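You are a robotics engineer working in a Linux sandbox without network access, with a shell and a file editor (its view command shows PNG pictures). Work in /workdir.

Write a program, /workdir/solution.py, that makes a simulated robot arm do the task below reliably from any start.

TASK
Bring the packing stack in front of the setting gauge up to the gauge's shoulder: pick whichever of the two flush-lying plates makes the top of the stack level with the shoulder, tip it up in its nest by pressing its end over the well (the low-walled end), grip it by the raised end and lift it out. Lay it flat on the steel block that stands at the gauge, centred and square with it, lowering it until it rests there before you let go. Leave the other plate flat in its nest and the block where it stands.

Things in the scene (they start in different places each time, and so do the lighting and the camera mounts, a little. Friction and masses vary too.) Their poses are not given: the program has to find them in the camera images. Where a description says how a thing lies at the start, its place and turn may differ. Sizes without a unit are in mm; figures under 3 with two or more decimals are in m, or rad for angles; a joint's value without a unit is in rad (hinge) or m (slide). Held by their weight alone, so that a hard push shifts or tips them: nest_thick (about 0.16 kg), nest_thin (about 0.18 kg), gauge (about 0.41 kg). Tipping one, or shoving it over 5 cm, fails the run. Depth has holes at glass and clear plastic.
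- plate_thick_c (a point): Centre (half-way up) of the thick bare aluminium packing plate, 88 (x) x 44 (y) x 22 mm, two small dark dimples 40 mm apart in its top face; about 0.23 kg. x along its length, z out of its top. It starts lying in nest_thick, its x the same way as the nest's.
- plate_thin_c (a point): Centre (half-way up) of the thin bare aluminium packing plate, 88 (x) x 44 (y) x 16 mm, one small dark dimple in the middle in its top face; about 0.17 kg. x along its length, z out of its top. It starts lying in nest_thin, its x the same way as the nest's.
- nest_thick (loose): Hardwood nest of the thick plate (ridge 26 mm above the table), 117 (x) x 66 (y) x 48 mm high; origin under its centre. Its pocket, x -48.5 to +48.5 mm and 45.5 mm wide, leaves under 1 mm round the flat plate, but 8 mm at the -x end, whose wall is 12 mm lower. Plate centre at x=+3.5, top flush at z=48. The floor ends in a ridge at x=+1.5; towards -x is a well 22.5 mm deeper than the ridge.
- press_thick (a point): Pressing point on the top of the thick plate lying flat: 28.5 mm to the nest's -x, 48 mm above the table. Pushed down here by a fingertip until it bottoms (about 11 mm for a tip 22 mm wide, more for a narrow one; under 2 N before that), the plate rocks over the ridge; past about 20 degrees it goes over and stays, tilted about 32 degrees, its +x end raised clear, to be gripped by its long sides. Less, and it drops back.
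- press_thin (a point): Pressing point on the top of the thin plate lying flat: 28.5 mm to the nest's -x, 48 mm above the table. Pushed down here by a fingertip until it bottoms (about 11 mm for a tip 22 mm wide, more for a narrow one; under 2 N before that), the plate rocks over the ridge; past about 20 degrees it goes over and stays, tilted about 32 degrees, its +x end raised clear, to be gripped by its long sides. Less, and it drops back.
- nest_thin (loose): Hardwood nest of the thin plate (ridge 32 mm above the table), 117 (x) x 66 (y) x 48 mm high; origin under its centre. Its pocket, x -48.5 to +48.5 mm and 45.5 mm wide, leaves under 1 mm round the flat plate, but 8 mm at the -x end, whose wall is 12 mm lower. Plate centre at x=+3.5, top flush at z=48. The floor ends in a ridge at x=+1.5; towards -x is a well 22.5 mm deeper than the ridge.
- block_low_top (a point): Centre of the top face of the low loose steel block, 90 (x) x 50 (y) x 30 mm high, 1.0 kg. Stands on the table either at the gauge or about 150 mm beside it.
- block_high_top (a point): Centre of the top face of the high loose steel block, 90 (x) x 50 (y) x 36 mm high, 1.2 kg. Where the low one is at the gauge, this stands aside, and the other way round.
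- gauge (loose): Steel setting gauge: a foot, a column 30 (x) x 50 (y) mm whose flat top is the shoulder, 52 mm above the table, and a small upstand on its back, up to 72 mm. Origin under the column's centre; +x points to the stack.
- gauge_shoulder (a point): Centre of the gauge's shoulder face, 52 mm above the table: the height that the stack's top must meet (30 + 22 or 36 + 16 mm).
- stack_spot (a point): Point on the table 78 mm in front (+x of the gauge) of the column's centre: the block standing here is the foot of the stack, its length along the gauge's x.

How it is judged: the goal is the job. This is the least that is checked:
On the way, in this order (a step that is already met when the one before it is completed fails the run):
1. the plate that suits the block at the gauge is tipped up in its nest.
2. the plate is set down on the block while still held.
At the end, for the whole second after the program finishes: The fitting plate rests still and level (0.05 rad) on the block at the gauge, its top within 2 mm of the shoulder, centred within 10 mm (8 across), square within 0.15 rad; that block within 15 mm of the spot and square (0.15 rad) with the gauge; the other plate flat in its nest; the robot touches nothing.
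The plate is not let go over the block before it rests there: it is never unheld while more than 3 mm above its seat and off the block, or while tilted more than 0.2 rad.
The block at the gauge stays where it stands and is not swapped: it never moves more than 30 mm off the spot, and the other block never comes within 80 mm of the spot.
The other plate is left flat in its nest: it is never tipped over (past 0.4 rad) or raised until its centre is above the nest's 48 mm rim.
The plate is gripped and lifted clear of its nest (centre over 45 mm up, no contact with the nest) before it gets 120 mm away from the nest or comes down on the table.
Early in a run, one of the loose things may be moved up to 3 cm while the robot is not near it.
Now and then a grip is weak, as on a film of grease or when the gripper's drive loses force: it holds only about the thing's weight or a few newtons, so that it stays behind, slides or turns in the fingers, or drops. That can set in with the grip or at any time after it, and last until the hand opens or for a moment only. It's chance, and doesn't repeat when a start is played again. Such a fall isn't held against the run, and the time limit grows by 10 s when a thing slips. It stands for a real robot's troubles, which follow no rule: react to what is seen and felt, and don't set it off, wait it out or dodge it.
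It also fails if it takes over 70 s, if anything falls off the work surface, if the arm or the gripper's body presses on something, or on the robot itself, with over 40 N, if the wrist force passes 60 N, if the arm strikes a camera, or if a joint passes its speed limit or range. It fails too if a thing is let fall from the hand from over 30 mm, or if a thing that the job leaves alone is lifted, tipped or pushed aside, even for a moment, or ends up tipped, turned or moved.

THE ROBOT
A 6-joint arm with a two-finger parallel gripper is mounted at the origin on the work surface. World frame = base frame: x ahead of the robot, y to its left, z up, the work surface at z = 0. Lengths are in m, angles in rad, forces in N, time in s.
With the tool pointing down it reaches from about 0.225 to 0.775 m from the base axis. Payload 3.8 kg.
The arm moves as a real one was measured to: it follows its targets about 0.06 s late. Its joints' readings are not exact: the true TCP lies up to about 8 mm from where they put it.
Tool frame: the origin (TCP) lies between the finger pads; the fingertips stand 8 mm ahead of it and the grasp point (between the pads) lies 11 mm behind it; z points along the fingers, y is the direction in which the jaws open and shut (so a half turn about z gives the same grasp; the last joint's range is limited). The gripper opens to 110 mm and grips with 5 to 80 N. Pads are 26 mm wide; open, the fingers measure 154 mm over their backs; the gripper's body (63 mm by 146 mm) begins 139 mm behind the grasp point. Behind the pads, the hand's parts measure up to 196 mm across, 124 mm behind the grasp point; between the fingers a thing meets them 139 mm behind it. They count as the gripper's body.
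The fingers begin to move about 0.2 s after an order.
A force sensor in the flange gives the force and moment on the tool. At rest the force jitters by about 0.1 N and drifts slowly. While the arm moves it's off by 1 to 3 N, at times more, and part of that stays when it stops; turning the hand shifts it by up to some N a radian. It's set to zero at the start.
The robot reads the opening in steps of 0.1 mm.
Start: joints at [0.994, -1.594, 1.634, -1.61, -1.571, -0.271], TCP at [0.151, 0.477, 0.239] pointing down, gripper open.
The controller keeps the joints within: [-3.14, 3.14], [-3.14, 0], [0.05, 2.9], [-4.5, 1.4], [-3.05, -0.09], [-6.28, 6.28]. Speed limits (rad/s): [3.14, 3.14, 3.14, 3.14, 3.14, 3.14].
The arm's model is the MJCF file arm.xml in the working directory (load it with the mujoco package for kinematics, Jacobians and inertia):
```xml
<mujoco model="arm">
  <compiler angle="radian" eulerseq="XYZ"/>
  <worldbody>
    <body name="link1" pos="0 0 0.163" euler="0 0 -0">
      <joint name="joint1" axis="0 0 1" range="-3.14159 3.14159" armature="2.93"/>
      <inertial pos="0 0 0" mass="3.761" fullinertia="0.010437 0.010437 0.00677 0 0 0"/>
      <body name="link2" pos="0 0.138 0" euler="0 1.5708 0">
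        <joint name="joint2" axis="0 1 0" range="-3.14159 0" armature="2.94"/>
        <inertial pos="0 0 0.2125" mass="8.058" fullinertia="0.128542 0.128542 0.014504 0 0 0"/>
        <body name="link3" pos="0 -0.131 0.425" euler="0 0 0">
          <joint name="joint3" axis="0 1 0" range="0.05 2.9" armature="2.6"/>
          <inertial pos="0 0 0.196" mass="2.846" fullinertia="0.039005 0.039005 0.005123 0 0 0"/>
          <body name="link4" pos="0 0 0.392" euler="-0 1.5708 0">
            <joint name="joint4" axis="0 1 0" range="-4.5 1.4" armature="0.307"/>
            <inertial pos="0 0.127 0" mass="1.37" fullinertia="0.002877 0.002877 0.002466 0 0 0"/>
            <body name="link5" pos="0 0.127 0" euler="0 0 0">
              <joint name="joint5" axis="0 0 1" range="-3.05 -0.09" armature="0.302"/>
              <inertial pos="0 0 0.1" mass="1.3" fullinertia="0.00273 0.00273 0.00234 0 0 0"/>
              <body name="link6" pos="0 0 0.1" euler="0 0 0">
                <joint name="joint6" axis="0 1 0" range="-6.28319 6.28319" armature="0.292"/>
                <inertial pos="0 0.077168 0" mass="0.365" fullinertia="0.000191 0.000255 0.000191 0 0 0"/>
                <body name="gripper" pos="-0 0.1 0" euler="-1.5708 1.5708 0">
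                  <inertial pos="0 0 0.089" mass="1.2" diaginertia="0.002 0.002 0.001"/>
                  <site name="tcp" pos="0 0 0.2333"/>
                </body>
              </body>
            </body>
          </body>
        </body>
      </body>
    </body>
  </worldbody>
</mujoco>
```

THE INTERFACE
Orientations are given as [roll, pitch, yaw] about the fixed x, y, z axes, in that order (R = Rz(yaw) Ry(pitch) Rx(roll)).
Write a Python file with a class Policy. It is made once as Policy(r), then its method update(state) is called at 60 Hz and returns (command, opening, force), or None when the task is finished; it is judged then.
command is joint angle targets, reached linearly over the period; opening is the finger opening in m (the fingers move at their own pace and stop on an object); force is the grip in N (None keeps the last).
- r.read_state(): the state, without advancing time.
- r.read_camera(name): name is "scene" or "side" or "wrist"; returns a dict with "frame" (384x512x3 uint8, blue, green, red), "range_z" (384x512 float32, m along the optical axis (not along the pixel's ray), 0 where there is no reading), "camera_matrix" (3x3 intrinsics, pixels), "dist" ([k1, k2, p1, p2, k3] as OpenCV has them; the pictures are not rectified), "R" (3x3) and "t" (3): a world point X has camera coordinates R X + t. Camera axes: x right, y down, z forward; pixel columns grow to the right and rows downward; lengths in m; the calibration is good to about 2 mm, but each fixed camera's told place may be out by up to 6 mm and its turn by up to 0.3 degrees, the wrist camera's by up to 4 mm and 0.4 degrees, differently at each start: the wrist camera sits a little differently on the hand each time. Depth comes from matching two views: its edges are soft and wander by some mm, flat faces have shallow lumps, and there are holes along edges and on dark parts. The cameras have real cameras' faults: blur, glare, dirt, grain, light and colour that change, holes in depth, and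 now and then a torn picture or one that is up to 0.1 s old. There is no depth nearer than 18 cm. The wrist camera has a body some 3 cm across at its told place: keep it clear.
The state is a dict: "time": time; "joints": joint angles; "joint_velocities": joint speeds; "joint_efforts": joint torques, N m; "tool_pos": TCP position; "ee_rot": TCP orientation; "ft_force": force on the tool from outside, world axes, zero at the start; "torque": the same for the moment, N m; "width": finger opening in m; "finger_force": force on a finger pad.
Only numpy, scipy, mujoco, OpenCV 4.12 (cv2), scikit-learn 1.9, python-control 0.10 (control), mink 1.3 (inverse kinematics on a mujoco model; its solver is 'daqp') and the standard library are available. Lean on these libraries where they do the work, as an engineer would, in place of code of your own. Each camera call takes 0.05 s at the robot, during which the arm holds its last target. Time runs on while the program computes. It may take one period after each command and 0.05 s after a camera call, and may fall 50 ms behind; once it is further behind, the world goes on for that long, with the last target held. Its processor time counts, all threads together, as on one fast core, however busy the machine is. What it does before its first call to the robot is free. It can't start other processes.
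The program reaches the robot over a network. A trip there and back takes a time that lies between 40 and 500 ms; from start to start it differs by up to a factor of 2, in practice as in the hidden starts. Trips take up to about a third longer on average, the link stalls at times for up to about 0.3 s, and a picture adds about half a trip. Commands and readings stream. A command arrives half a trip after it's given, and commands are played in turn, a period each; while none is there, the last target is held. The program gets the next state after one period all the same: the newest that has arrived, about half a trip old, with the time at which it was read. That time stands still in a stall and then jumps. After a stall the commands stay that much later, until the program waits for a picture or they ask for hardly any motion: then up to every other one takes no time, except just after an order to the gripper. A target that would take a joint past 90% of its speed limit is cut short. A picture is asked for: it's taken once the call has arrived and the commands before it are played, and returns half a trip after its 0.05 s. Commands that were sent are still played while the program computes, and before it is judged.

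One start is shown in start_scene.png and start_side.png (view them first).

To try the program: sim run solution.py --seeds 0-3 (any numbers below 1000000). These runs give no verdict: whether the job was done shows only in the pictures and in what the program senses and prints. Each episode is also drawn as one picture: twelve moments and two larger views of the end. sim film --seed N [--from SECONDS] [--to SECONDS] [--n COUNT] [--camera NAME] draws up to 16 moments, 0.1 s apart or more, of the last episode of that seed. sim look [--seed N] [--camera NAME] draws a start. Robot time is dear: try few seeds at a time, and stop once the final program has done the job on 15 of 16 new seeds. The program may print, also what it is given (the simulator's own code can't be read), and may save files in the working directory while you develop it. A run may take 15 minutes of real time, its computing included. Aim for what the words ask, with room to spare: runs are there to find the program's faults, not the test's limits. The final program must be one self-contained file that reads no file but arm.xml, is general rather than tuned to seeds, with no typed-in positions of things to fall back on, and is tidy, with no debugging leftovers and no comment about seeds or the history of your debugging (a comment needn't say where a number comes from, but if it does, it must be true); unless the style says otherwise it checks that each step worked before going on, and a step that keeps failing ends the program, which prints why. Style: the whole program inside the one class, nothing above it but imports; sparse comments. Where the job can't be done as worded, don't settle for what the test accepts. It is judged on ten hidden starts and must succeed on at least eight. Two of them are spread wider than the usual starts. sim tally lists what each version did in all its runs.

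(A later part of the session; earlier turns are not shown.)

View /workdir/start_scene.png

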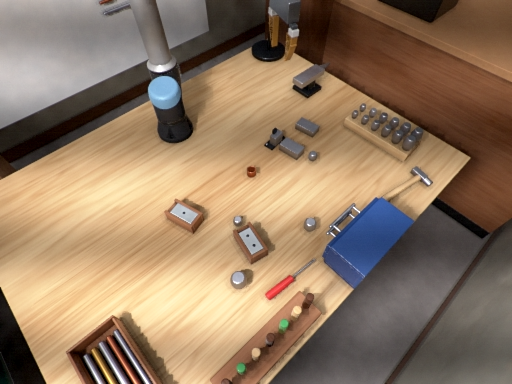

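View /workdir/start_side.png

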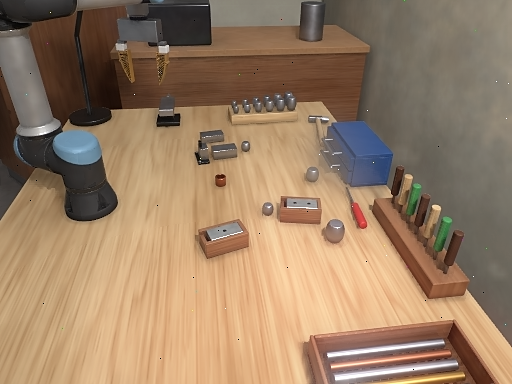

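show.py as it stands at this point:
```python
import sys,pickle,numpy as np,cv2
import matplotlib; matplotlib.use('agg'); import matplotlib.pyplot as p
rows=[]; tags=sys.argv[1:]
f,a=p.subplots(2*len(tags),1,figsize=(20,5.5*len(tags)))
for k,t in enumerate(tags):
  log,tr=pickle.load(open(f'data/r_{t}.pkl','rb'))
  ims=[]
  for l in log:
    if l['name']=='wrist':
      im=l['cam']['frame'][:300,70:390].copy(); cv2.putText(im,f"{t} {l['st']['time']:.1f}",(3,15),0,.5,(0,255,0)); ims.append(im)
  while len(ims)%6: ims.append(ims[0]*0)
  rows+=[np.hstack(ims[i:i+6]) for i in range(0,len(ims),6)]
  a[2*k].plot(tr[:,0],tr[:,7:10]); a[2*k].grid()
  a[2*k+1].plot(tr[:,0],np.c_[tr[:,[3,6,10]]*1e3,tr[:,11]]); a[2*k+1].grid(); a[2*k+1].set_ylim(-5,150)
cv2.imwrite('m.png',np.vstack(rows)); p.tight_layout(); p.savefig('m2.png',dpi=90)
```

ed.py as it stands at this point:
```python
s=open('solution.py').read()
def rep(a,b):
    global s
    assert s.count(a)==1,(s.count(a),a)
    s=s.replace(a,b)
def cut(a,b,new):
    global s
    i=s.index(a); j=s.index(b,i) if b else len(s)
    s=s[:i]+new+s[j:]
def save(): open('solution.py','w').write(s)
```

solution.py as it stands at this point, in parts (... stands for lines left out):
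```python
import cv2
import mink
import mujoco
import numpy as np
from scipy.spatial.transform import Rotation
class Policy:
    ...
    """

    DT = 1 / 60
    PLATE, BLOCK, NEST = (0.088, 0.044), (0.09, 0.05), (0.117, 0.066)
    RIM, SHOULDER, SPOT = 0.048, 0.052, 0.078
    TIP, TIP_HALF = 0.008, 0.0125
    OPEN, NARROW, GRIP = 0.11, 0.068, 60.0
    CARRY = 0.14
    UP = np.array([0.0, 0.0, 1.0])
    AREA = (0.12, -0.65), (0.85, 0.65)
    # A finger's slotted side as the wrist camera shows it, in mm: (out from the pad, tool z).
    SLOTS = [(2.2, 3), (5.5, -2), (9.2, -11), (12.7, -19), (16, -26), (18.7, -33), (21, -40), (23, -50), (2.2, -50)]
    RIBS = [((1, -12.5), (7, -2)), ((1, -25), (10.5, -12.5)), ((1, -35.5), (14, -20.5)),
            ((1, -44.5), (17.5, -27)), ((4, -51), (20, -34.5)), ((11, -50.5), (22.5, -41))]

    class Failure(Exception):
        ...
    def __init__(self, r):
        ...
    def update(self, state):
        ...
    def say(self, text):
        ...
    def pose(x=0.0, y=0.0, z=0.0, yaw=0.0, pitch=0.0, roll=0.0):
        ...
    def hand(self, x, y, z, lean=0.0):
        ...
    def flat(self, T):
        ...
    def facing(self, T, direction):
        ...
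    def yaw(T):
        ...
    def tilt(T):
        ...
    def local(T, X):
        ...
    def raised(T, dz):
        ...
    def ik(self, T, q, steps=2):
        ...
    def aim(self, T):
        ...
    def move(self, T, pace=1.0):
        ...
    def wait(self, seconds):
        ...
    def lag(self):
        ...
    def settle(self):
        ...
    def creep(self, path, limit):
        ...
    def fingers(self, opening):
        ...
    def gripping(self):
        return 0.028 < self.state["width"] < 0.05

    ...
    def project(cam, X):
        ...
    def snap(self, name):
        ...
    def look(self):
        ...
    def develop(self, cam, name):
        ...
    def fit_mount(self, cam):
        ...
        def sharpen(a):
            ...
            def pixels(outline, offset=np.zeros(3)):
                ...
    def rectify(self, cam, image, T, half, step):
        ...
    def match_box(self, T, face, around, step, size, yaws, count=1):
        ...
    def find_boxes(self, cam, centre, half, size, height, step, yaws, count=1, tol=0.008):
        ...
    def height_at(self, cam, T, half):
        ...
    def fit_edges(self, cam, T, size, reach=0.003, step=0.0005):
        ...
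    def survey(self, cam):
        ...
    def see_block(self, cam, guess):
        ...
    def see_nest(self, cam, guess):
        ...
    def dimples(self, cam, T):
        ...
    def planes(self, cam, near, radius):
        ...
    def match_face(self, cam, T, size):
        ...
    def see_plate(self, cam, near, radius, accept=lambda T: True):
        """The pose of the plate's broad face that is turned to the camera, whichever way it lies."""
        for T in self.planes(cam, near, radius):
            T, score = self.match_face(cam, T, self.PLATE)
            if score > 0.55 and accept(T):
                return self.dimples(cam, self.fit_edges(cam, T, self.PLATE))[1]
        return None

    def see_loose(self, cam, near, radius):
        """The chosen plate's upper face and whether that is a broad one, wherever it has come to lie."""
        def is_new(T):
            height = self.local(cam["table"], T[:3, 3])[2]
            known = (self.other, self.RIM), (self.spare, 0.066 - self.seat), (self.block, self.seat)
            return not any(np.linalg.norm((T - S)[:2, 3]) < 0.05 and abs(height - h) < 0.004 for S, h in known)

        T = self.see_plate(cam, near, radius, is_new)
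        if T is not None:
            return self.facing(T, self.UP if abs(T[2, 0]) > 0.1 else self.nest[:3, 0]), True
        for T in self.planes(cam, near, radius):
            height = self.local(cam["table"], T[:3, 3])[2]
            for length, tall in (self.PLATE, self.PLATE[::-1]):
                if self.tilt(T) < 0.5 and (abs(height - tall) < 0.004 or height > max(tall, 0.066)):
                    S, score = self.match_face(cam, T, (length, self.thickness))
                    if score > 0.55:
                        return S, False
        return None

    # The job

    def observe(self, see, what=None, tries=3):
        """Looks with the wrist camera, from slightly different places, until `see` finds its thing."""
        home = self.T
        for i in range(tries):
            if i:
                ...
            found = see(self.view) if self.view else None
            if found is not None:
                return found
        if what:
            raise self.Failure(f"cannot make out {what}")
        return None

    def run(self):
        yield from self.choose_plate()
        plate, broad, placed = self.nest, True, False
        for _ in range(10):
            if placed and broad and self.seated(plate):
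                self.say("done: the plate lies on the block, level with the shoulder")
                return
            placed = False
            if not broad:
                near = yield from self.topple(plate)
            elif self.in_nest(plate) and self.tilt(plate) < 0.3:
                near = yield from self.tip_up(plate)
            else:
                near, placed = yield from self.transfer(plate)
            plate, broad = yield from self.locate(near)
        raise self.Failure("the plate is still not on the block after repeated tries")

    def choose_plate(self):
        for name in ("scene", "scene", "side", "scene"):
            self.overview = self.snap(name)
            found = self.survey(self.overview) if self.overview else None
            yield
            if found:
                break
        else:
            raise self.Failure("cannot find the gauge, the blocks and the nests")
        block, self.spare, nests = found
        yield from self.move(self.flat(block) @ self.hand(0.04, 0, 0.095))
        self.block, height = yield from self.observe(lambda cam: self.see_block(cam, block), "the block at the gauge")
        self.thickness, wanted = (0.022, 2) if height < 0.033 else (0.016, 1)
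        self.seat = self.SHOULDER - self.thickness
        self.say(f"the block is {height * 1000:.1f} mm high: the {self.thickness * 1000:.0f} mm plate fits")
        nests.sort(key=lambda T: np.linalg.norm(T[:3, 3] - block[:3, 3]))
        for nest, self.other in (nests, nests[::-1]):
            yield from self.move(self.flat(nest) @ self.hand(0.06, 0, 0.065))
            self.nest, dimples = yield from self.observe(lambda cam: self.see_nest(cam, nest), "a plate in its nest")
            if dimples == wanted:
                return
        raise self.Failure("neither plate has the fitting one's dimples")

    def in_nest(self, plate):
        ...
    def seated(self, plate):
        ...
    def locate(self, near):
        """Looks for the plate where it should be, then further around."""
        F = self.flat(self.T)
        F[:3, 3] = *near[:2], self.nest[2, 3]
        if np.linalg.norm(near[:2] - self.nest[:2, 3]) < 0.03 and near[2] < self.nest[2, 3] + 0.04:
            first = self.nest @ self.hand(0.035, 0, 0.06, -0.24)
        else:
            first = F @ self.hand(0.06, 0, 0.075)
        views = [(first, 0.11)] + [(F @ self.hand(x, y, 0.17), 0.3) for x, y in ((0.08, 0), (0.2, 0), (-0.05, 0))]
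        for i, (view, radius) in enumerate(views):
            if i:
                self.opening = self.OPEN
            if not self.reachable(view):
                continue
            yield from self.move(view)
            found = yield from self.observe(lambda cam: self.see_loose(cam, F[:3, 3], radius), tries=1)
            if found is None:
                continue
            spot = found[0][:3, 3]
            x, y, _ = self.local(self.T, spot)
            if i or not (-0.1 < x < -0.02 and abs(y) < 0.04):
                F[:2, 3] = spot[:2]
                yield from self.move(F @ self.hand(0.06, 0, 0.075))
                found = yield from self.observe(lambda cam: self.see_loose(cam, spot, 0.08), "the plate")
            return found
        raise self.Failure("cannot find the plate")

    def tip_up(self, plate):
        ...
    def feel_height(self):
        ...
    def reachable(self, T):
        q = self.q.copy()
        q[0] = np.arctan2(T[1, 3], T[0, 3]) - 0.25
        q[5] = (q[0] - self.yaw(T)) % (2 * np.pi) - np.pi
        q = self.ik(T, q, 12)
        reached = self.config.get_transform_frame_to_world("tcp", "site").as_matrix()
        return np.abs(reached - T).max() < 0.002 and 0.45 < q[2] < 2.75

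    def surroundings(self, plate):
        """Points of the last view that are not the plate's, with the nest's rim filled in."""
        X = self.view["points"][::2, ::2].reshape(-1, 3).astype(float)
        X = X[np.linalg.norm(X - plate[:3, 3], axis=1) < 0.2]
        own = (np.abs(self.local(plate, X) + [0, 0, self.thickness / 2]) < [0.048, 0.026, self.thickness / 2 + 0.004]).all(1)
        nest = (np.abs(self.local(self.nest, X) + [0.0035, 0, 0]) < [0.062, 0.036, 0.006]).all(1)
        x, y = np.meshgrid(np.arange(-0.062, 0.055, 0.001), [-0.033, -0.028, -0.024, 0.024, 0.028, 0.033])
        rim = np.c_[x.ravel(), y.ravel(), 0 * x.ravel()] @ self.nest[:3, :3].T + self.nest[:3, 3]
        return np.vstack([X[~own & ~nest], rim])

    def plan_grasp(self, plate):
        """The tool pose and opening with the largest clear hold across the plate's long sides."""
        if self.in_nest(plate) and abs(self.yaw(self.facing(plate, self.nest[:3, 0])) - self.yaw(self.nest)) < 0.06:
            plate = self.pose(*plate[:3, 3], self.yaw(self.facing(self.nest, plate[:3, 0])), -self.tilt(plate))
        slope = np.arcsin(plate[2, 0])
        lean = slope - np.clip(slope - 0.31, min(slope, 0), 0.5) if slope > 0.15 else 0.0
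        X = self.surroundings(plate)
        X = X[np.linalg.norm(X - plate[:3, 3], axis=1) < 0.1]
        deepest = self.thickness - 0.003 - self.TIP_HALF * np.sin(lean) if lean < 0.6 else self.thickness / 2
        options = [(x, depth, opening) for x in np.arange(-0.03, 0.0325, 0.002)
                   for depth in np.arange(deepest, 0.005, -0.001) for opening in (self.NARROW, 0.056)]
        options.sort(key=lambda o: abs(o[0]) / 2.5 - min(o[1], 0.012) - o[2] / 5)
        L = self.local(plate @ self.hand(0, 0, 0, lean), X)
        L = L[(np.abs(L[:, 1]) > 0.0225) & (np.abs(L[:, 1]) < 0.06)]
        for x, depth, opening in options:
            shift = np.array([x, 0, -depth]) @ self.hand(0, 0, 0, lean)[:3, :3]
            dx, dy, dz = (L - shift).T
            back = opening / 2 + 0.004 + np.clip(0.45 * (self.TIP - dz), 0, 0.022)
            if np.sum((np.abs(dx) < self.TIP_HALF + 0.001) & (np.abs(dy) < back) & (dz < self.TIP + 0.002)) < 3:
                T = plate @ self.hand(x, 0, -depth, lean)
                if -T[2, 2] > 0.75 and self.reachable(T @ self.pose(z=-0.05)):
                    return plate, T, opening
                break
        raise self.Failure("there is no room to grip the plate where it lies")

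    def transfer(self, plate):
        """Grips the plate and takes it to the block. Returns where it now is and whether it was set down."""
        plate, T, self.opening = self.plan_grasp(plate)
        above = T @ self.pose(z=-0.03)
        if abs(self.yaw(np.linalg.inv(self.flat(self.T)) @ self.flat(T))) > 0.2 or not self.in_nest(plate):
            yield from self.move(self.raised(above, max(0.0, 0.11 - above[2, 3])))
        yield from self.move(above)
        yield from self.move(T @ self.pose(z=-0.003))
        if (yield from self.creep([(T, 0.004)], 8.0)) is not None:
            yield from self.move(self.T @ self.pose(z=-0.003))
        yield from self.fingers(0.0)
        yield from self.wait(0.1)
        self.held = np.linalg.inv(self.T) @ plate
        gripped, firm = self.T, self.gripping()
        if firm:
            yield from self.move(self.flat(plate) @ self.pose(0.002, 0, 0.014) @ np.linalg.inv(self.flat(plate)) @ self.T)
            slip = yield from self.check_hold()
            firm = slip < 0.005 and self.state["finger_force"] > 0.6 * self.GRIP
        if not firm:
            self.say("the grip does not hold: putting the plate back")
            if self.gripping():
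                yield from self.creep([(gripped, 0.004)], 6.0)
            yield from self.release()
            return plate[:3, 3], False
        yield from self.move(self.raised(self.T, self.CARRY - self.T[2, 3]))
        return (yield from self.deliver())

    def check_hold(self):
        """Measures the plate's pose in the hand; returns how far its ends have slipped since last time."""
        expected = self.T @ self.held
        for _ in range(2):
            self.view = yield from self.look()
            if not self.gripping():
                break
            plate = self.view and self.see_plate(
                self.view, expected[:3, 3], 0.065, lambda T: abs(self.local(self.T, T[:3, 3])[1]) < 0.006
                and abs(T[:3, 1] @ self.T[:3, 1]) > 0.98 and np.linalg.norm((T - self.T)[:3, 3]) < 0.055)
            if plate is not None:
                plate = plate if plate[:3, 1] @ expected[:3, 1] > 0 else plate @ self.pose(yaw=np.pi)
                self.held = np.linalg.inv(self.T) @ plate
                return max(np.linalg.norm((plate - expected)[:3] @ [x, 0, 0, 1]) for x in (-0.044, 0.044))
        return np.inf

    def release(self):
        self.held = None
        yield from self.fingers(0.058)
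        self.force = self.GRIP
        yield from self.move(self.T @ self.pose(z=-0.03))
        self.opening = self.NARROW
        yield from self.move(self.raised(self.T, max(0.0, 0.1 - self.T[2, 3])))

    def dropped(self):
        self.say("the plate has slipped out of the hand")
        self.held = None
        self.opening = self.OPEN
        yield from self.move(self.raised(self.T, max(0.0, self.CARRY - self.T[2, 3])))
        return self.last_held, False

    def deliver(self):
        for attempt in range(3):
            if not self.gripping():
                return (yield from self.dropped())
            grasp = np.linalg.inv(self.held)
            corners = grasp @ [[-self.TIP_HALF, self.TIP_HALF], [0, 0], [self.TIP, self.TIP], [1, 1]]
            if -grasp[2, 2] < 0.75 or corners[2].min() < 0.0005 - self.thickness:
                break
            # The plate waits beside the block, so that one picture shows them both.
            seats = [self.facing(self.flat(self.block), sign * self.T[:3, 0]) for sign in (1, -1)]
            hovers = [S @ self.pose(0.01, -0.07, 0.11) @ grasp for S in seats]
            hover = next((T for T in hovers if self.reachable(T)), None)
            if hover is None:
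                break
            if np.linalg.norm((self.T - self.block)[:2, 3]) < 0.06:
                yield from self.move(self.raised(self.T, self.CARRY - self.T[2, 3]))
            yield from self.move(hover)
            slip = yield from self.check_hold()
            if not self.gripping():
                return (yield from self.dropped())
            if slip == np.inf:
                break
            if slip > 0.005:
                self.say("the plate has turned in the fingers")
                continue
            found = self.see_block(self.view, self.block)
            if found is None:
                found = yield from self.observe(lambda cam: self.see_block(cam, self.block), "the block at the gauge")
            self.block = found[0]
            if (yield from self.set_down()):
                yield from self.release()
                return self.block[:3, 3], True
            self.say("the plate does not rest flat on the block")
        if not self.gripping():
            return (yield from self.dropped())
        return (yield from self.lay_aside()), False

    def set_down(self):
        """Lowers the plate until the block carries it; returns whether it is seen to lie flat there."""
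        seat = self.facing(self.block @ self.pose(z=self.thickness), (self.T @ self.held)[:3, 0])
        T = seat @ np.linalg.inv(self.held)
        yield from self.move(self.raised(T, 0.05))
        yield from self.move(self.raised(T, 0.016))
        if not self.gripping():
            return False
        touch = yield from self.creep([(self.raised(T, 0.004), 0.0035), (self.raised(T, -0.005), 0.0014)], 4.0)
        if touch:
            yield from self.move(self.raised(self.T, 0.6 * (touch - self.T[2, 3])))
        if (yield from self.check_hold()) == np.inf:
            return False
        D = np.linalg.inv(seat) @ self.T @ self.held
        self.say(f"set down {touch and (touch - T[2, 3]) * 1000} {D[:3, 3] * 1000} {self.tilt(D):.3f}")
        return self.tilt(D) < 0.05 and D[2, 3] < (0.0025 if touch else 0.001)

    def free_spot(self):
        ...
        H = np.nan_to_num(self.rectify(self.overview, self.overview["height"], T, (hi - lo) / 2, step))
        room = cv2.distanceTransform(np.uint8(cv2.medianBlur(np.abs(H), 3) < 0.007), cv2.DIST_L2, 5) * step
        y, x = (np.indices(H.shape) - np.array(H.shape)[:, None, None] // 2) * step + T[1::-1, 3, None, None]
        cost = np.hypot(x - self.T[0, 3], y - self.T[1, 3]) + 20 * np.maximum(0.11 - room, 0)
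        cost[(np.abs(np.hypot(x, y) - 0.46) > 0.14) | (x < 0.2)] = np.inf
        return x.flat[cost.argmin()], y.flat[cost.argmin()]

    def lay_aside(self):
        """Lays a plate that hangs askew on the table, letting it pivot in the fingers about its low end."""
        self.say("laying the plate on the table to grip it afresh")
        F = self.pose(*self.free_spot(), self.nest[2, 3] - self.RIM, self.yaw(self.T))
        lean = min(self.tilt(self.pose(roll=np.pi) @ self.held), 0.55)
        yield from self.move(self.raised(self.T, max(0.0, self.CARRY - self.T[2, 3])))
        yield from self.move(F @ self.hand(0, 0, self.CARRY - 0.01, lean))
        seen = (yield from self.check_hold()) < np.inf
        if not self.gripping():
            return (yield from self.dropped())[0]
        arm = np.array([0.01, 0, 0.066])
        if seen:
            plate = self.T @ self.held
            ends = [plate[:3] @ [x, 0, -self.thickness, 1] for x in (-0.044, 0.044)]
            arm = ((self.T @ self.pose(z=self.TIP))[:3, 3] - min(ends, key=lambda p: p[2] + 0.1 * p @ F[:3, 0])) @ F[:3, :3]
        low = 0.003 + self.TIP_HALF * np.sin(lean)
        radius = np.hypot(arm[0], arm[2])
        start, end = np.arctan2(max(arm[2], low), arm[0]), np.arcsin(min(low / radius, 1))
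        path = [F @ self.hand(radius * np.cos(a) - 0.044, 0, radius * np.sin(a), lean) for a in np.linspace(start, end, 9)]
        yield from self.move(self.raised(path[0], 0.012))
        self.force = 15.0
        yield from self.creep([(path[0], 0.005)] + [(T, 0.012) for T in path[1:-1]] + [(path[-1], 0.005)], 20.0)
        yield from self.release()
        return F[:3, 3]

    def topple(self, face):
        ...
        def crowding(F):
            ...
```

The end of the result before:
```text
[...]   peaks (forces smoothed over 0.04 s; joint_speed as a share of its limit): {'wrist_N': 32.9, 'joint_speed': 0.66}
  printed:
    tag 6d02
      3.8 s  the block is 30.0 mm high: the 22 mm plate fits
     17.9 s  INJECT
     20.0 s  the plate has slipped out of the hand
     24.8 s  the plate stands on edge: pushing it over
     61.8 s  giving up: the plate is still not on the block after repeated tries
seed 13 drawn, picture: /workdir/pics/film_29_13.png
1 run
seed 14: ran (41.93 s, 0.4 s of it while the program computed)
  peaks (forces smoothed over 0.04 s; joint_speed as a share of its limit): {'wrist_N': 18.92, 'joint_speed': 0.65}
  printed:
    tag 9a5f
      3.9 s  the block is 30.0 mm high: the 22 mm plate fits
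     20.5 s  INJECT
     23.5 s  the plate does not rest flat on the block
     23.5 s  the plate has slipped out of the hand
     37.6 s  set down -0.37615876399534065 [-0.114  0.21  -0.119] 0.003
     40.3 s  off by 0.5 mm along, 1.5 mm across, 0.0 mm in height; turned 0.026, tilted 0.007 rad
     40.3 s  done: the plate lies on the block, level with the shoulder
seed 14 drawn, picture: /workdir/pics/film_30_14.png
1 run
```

```bash
cd /workdir; python show.py 6d02 833d; cp m.png m3.png; python show.py 0a09 9a5f
```

View /workdir/m3.png

View /workdir/m.png

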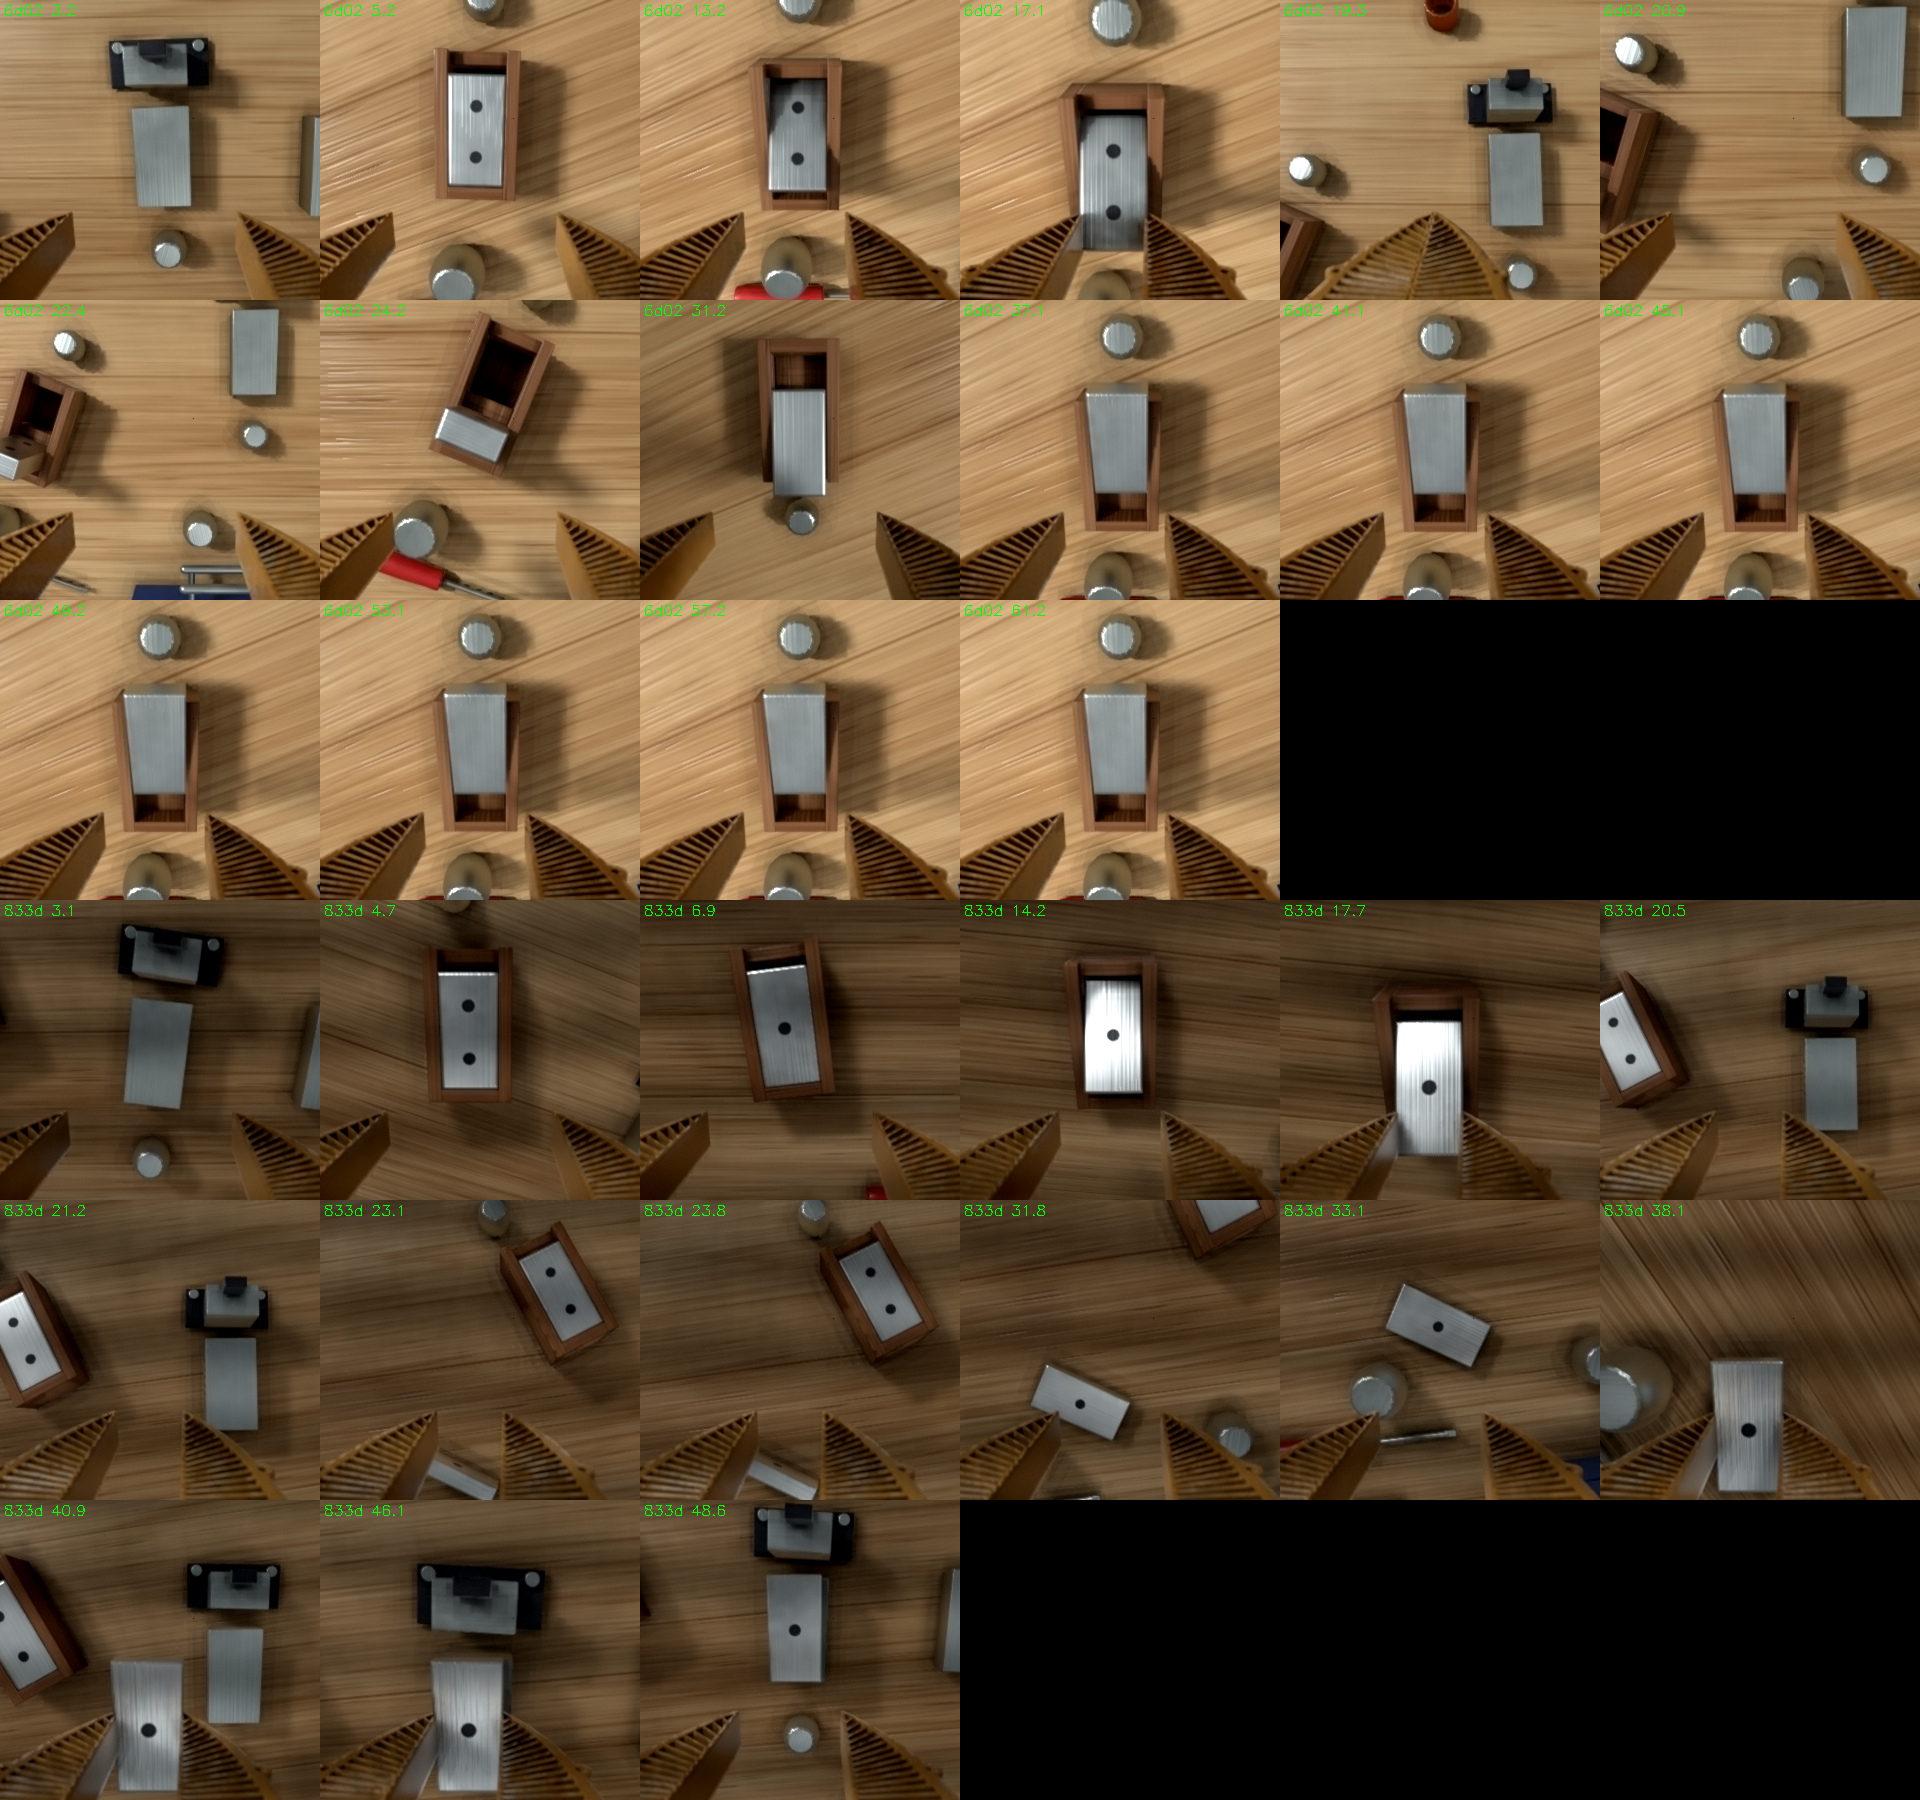

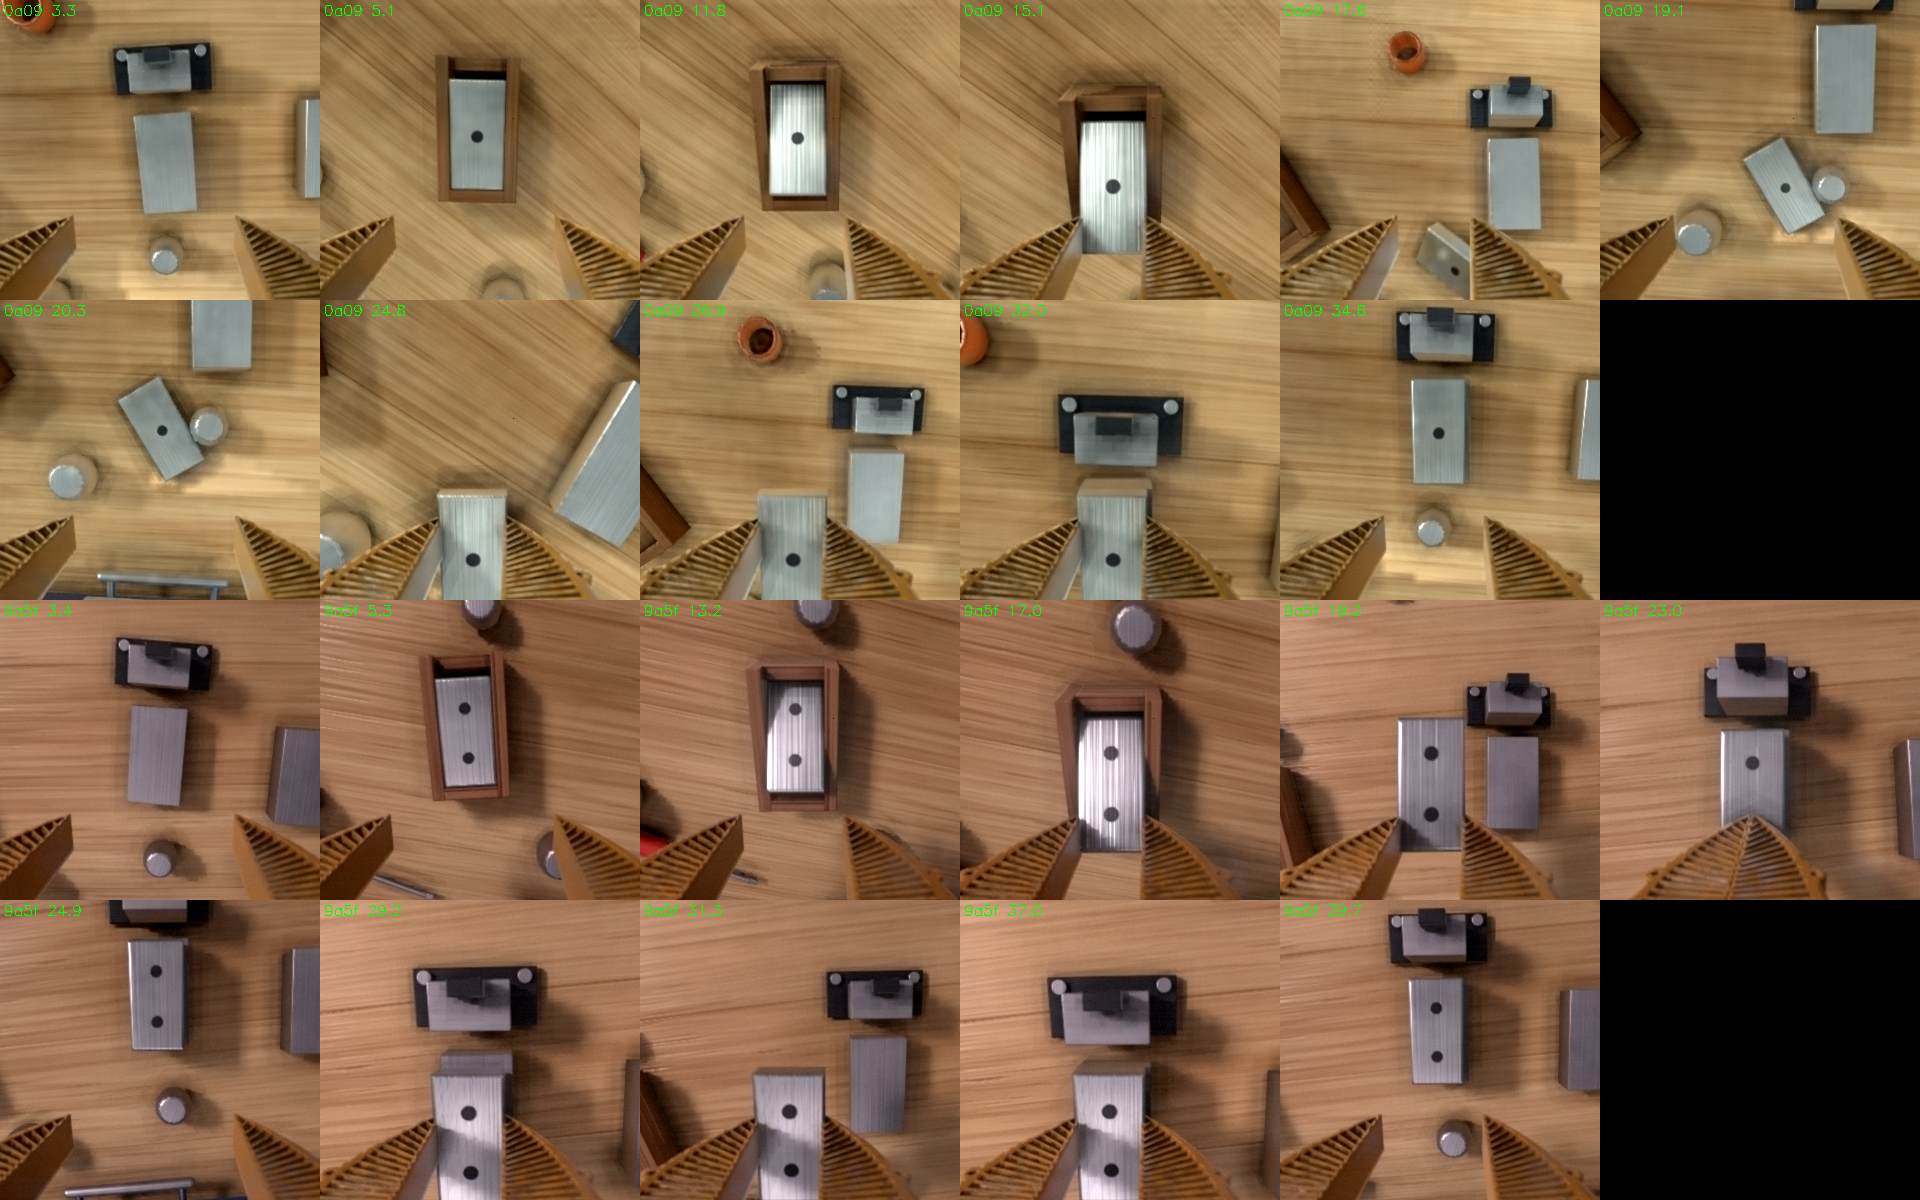

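```bash
cd /workdir; python - <<'E'
from ed import *
rep('''        return 0.028 < self.state["width"] < 0.05
''','''        return 0.028 < self.state["width"] < 0.05 and self.state["finger_force"] > 0.3
''')
rep('''    CARRY = 0.14
''','''    CARRY, MAX_LEAN = 0.14, np.pi / 4
''')
cut("    def see_loose(self","    # The job",'''    def see_loose(self, cam, near, radius):
        """The chosen plate's upper face, wherever it has come to lie, and which of its faces that is."""
        def is_new(T):
            height = self.local(cam["table"], T[:3, 3])[2]
            known = (self.other, self.RIM), (self.spare, 0.066 - self.seat), (self.block, self.seat)
            return not any(np.linalg.norm((T - S)[:2, 3]) < 0.05 and abs(height - h) < 0.004 for S, h in known)

        T = self.see_plate(cam, near, radius, is_new)
        if T is not None:
            T = self.facing(T, self.UP if abs(T[2, 0]) > 0.1 else self.T[:3, 0])
            return T, "top" if self.dimples(cam, T)[0] else "bottom"
        for T in self.planes(cam, near, radius):
            height = self.local(cam["table"], T[:3, 3])[2]
            face, length = ("end", self.PLATE[1]) if height > 0.08 else ("side", self.PLATE[0])
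            if self.tilt(T) < 0.6 and height > 0.04:
                T, score = self.match_face(cam, T, (length, self.thickness))
                if score > 0.55:
                    return self.fit_edges(cam, T, (length, self.thickness)), face
        return None

''')
cut("    def run(self)","    def choose_plate",'''    def run(self):
        yield from self.choose_plate()
        plate, face, placed = self.nest, "top", False
        for _ in range(8):
            if placed and face in ("top", "bottom") and self.seated(plate):
                self.say(f"done: the plate lies on the block, level with the shoulder, {face} face up")
                return
            placed = False
            if face == "side":
                near = yield from self.topple(plate)
            elif face == "end":
                near, placed = yield from self.transfer((yield from self.top_face(plate, self.PLATE[0])), False)
            elif self.in_nest(plate) and self.tilt(plate) < 0.12:
                near = yield from self.tip_up(plate)
            else:
                near, placed = yield from self.transfer(plate, face == "bottom" and self.state["time"] < 42)
            plate, face = yield from self.locate(near)
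        raise self.Failure("the plate is still not on the block after repeated tries")

''')
rep("first = F @ self.hand(0.06, 0, 0.075)","first = F @ self.hand(0.06, 0, 0.095)")
rep("yield from self.move(F @ self.hand(0.06, 0, 0.075))","yield from self.move(F @ self.hand(0.06, 0, 0.095))")
rep('''        return np.abs(reached - T).max() < 0.002 and 0.45 < q[2] < 2.75
''','''        wrist = (T @ self.pose(z=-0.333))[:2, 3]
        return np.abs(reached - T).max() < 0.002 and q[2] > 0.35 and np.linalg.norm(wrist) > 0.26
''')
cut("    def surroundings","    def check_hold",'''    def surroundings(self, plate):
        """Points around the plate, with the nest's rim filled in, and the berth to give each."""
        near = np.linalg.norm(self.view["points"][::2, ::2] - plate[:3, 3], axis=2) < 0.12
        X, height = self.view["points"][::2, ::2][near], self.view["height"][::2, ::2][near]
        half = self.thickness / 2
        own = (np.abs(self.local(plate, X) + [0, 0, half]) < [0.048, 0.026, half + 0.004]).all(1)
        nest = (np.abs(self.local(self.nest, X) + [0.0035, 0, 0.02]) < [0.062, 0.036, 0.026]).all(1)
        x, y, z = np.meshgrid(np.arange(-0.062, 0.055, 0.001), [-0.033, -0.028, -0.024, 0.024, 0.028, 0.033], [0, -0.02])
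        rim = np.c_[x.ravel(), y.ravel(), z.ravel()] @ self.nest[:3, :3].T + self.nest[:3, 3]
        keep = ~own & ~nest
        return np.vstack([X[keep], rim]), np.r_[np.where(height[keep] > 0.006, 0.004, 0.001), np.full(len(rim), 0.001)]

    def hand_fits(self, T):
        """Whether the arm reaches T with the hand's body and camera clear of tall things."""
        X = self.overview["points"][self.overview["height"] > 0.04]
        L = self.local(T, X[X[:, 0] > 0.3])
        hits = (np.abs(L - [-0.03, 0, -0.24]) < [0.08, 0.1, 0.115]).all(1)
        return -T[2, 2] > 0.65 and hits.sum() < 5 and self.reachable(T @ self.pose(z=-0.04))

    def plan_grasp(self, plate, lean):
        """The tool pose and opening for the best clear hold across the long sides, or None.
        The hand leans towards the plate's +x from the normal of its face."""
        X, berth = self.surroundings(plate)
        L = self.local(plate @ self.hand(0, 0, 0, lean), X)
        beside = (np.abs(L[:, 1]) > 0.0225) & (np.abs(L[:, 1]) < 0.07)
        L, berth = L[beside], berth[beside]
        deepest = self.thickness - 0.0025 - self.TIP_HALF * abs(np.sin(lean))
        options = [(x, depth, opening) for x in np.arange(-0.03, 0.033, 0.002)
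                   for depth in np.arange(deepest, min(deepest - 0.001, 0.005), -0.001) for opening in (self.NARROW, 0.056)]
        options.sort(key=lambda o: abs(o[0]) / 2.5 - min(o[1], 0.012) - o[2] / 5)
        axes = self.hand(0, 0, 0, lean)[:3, :3]
        for x, depth, opening in options:
            dx, dy, dz = (L - np.array([x, 0, -depth]) @ axes).T
            back = opening / 2 + 0.003 + np.clip(0.45 * (self.TIP - dz), 0, 0.022)
            if np.sum((np.abs(dx) < self.TIP_HALF + berth) & (np.abs(dy) < back + berth) & (dz < self.TIP + 0.002)) < 3:
                T = plate @ self.hand(x, 0, -depth, lean)
                return (T, opening) if self.hand_fits(T) else None
        return None

    def choose_grasp(self, plate, turn_over):
        """Returns the plate's pose, the tool's, the opening and whether this hold can turn the plate over."""
        nest = self.facing(self.nest, plate[:3, 0])
        if self.in_nest(plate) and plate[:3, 1] @ nest[:3, 1] > 0.998:
            plate = self.pose(*plate[:3, 3], self.yaw(nest), -np.arcsin(plate[2, 0]))
        slope = np.arcsin(np.clip(plate[2, 0], -1, 1))
        reverse = plate @ self.pose(yaw=np.pi)
        # The plate's slope is shared between the hand's lean when gripping and when setting down.
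        usual = np.clip(slope - 0.5, 0.31, self.MAX_LEAN) if slope > 0.3 else 0.0
        options = [(plate, self.MAX_LEAN, True), (reverse, self.MAX_LEAN, True)] * turn_over
        options += [(T, lean, False) for T, lean in ((plate, usual), (plate, 0.55), (reverse, 0.55), (plate, slope))]
        for T, lean, turning in options:
            plan = self.plan_grasp(T, lean)
            if plan:
                return T, *plan, turning
        raise self.Failure("there is no room to grip the plate where it lies")

    def transfer(self, plate, turn_over):
        """Grips the plate and takes it to the block. Returns where it now is and whether it was set down."""
        plate, T, opening, turn_over = self.choose_grasp(plate, turn_over)
        above = T @ self.pose(z=-0.03)
        if self.T[:3, 1] @ T[:3, 1] < 0.98 or not self.in_nest(plate):
            clear = plate[2, 3] + 0.044 * abs(plate[2, 0]) + 0.03
            above = T @ self.pose(z=(max(clear, 0.1) - T[2, 3]) / T[2, 2])
            if not self.reachable(above):
                above = self.raised(T @ self.pose(z=-0.03), max(clear - T[2, 3] - 0.02, 0))
            yield from self.move(above)
        self.opening = opening
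        yield from self.move(T @ self.pose(z=-0.03))
        yield from self.move(T @ self.pose(z=-0.003))
        if (yield from self.creep([(T, 0.004)], 8.0)) is not None:
            yield from self.move(self.T @ self.pose(z=-0.003))
        yield from self.fingers(0.0)
        yield from self.wait(0.1)
        self.held = np.linalg.inv(self.T) @ plate
        gripped, firm = self.T, self.gripping()
        if firm:
            lifted = self.raised(self.T, 0.014)
            lifted[:2, 3] += 0.002 * plate[:2, 0]
            yield from self.move(lifted)
            slip = yield from self.check_hold()
            firm = slip < 0.005 and self.state["finger_force"] > 0.6 * self.GRIP
        if not firm:
            self.say("the grip does not hold: trying again")
            if self.gripping():
                yield from self.creep([(gripped, 0.004)], 6.0)
            yield from self.release()
            return plate[:3, 3], False
        yield from self.rise()
        if turn_over:
            self.say("the plate is upside down: standing it on end to turn it over")
            return (yield from self.put_aside(True, True)), False
        return (yield from self.deliver())

    def rise(self):
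        if self.T[2, 3] < self.CARRY - 0.005:
            yield from self.move(self.raised(self.T, self.CARRY - self.T[2, 3]))

''')
cut("    def check_hold","    def set_down",'''    def check_hold(self):
        """Measures the plate's pose in the hand; returns how far its ends have slipped since last time."""
        def in_hand(T):
            offset = self.local(self.T, T[:3, 3])
            return abs(offset[1]) < 0.006 and np.linalg.norm(offset) < 0.055 and abs(T[:3, 1] @ self.T[:3, 1]) > 0.98

        for _ in range(2):
            if not self.gripping():
                break
            view = yield from self.look()
            plate = view and self.see_plate(view, (self.T @ self.held)[:3, 3], 0.065, in_hand)
            if plate is not None and self.gripping():
                # The pads keep the plate's long sides square with the jaws.
                seen = np.linalg.inv(self.T) @ plate
                held = self.pose(*seen[:3, 3], pitch=np.arctan2(-seen[0, 2], -seen[2, 2]), roll=np.pi)
                slip = max(np.linalg.norm((held - self.held) @ [x, 0, 0, 1]) for x in (-0.044, 0.044))
                self.view, self.held = view, held
                return slip
        return np.inf

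    def release(self, height=0.1):
        self.held = None
        yield from self.fingers(0.058)
        yield from self.move(self.T @ self.pose(z=-0.03))
        self.opening = self.NARROW
        if self.T[2, 3] < height:
            yield from self.move(self.raised(self.T, height - self.T[2, 3]))

    def dropped(self):
        self.say("the plate has slipped out of the hand")
        self.held = None
        yield from self.rise()
        self.opening = self.OPEN
        return self.last_held

    def deliver(self):
        """Carries the held plate to the block, or to the table if it no longer sits well in the hand."""
        seen = True
        for _ in range(3):
            grasp = np.linalg.inv(self.held)
            tips = grasp @ [[-self.TIP_HALF, self.TIP_HALF], [0, 0], [self.TIP, self.TIP], [1, 1]]
            if not (seen and self.gripping()) or -grasp[2, 2] < 0.66 or tips[2].min() < 0.0005 - self.thickness:
                break
            # The plate waits beside the block, so that one picture shows them both.
            seats = [self.facing(self.flat(self.block), sign * self.T[:3, 0]) for sign in (1, -1)]
            hovers = [(S @ self.pose(0.01, -0.07, 0.11) @ grasp, S @ self.pose(z=self.thickness) @ grasp) for S in seats]
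            hover = next((T for T, down in hovers if self.reachable(T) and self.hand_fits(down)), None)
            if hover is None:
                break
            yield from self.rise()
            yield from self.move(hover)
            slip = yield from self.check_hold()
            seen = slip < np.inf
            if slip > 0.005:
                continue
            found = self.see_block(self.view, self.block)
            if found is None:
                found = yield from self.observe(lambda cam: self.see_block(cam, self.block), "the block at the gauge")
            self.block = found[0]
            if (yield from self.set_down()):
                yield from self.release()
                return self.block[:3, 3], True
        if not self.gripping():
            return (yield from self.dropped()), False
        self.say("the plate sits badly in the hand: putting it on the table to grip it afresh")
        return (yield from self.put_aside(seen, self.held[2, 2] > -0.66)), False

''')
cut("    def lay_aside",None,'''    def put_aside(self, seen, on_end):
        """Sets the plate on the table, flat or on its low end. Unseen, it is taken to hang straight down."""
        yield from self.rise()
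        x, y = self.free_spot()
        F = self.facing(self.pose(x, y, self.nest[2, 3] - self.RIM, np.arctan2(y, x) + np.pi / 2), self.T[:3, 0])
        if seen:
            rest = self.pose(z=0.044, pitch=-np.pi / 2) if on_end else self.pose(z=self.thickness)
            T = F @ rest @ np.linalg.inv(self.held)
            first, last = self.raised(T, 0.008), self.raised(T, -0.006)
        else:
            T = F @ np.linalg.inv(self.flat(self.T)) @ self.T
            first, last = self.raised(T, 0.09), self.raised(T, 0.035)
        yield from self.move(self.raised(first, self.CARRY - first[2, 3]))
        if not self.gripping():
            return (yield from self.dropped())
        if seen and not on_end:
            yield from self.move(self.raised(first, 0.08 - first[2, 3]))
            path = [(first, 0.006), (last, 0.002)]
        else:
            yield from self.move(self.raised(first, 0.01))
            path = [(first, 0.005), (last, 0.0025 if seen else 0.004)]
        touch = yield from self.creep(path, 4.0)
        if touch:
            yield from self.move(self.raised(self.T, touch - self.T[2, 3]))
        yield from self.release(self.CARRY)
        return F[:3, 3]

    def top_face(self, face, height):
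        """The pose of the dimpled face of a plate standing on a narrow face, found by a slanting look."""
        F = self.facing(face @ self.pose(yaw=np.pi / 2), self.T[:3, 0])
        sides = [F @ self.pose(yaw=yaw) @ self.pose(-self.thickness / 2, 0, -height / 2, pitch=-np.pi / 2) for yaw in (0, np.pi)]
        yield from self.move(self.flat(F) @ self.hand(0.015, 0, 0.035, -0.35))
        view = yield from self.look()
        lengthwise = sides[0] if height > 0.06 else sides[0] @ self.pose(yaw=np.pi / 2)
        return sides[0] if view and self.dimples(view, lengthwise)[0] else sides[1]

    def topple(self, face):
        """Pushes over a plate that stands on its long side: dimples up if there is room for that."""
        self.say("the plate stands on its side: pushing it over")
        top = yield from self.top_face(face, self.PLATE[1])
        X = self.view["points"][self.view["height"] > 0.008]
        F = self.facing(self.flat(face) @ self.pose(yaw=np.pi / 2), -top[:3, 2])

        def crowding(F):
            return np.sum((np.abs(self.local(F, X) - [0.045, 0, 0]) < [0.028, 0.05, 0.1]).all(1))

        F = min(F, F @ self.pose(yaw=np.pi), key=lambda S: max(crowding(S), 30))
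        level = self.facing(F, self.T[:3, 0])
        before = -self.thickness / 2 - self.TIP_HALF - 0.005

        def tip(x, z):
            return self.pose(*(F @ [x, 0, z, 1])[:3], self.yaw(level)) @ self.hand(0, 0, 0)

        self.opening = 0.0
        yield from self.move(tip(before, 0.035))
        yield from self.move(tip(before, -0.007))
        yield from self.move(tip(before + 0.005 + 1.2 * self.thickness, -0.007), 0.4)
        yield from self.rise()
        self.opening = self.OPEN
        return (F @ self.pose(0.03))[:3, 3]
''')
save()
E
. mk.sh; mk D "s.T[2,3]>0.11" 0.0439 0.8 0.1; mk B "near>0.05" 0.0 0.7 99;  mk C "near>0.05" 0.0 99 99
for m in D:13 B:15 C:16; do sim run dev_${m%:*}.py --seeds ${m#*:} ; done
```

```text
seed 13: stopped at 70.00 s: out of time (70.0 s, 0.22 s of it while the program computed)
  peaks (forces smoothed over 0.04 s; joint_speed as a share of its limit): {'wrist_N': 15.15, 'joint_speed': 0.7}
  printed:
    tag bbad
      3.9 s  the block is 29.9 mm high: the 22 mm plate fits
     17.9 s  INJECT
     19.2 s  the plate has slipped out of the hand
     27.9 s  the grip does not hold: trying again
     41.9 s  the grip does not hold: trying again
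     55.8 s  the grip does not hold: trying again
     69.7 s  the grip does not hold: trying again
seed 13 drawn, picture: /workdir/pics/film_31_13.png
1 run
seed 15: ran (37.94 s, 0.23 s of it while the program computed)
  peaks (forces smoothed over 0.04 s; joint_speed as a share of its limit): {'wrist_N': 29.45, 'joint_speed': 0.72}
  printed:
    tag cb48
      3.9 s  the block is 30.0 mm high: the 22 mm plate fits
     21.7 s  INJECT
     23.7 s  the plate sits badly in the hand: putting it on the table to grip it afresh
     36.1 s  giving up: cannot make out the plate
seed 15 drawn, picture: /workdir/pics/film_32_15.png
1 run
seed 16: stopped at 70.00 s: out of time (70.0 s, 0.38 s of it while the program computed)
  peaks (forces smoothed over 0.04 s; joint_speed as a share of its limit): {'wrist_N': 14.64, 'joint_speed': 0.71}
  printed:
    tag ffaa
      3.6 s  the block is 30.1 mm high: the 22 mm plate fits
     17.7 s  INJECT
     19.5 s  the plate sits badly in the hand: putting it on the table to grip it afresh
     32.0 s  the grip does not hold: trying again
     41.0 s  the grip does not hold: trying again
     50.7 s  the grip does not hold: trying again
     60.6 s  the grip does not hold: trying again
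     69.4 s  the grip does not hold: trying again
seed 16 drawn, picture: /workdir/pics/film_33_16.png
1 run
```

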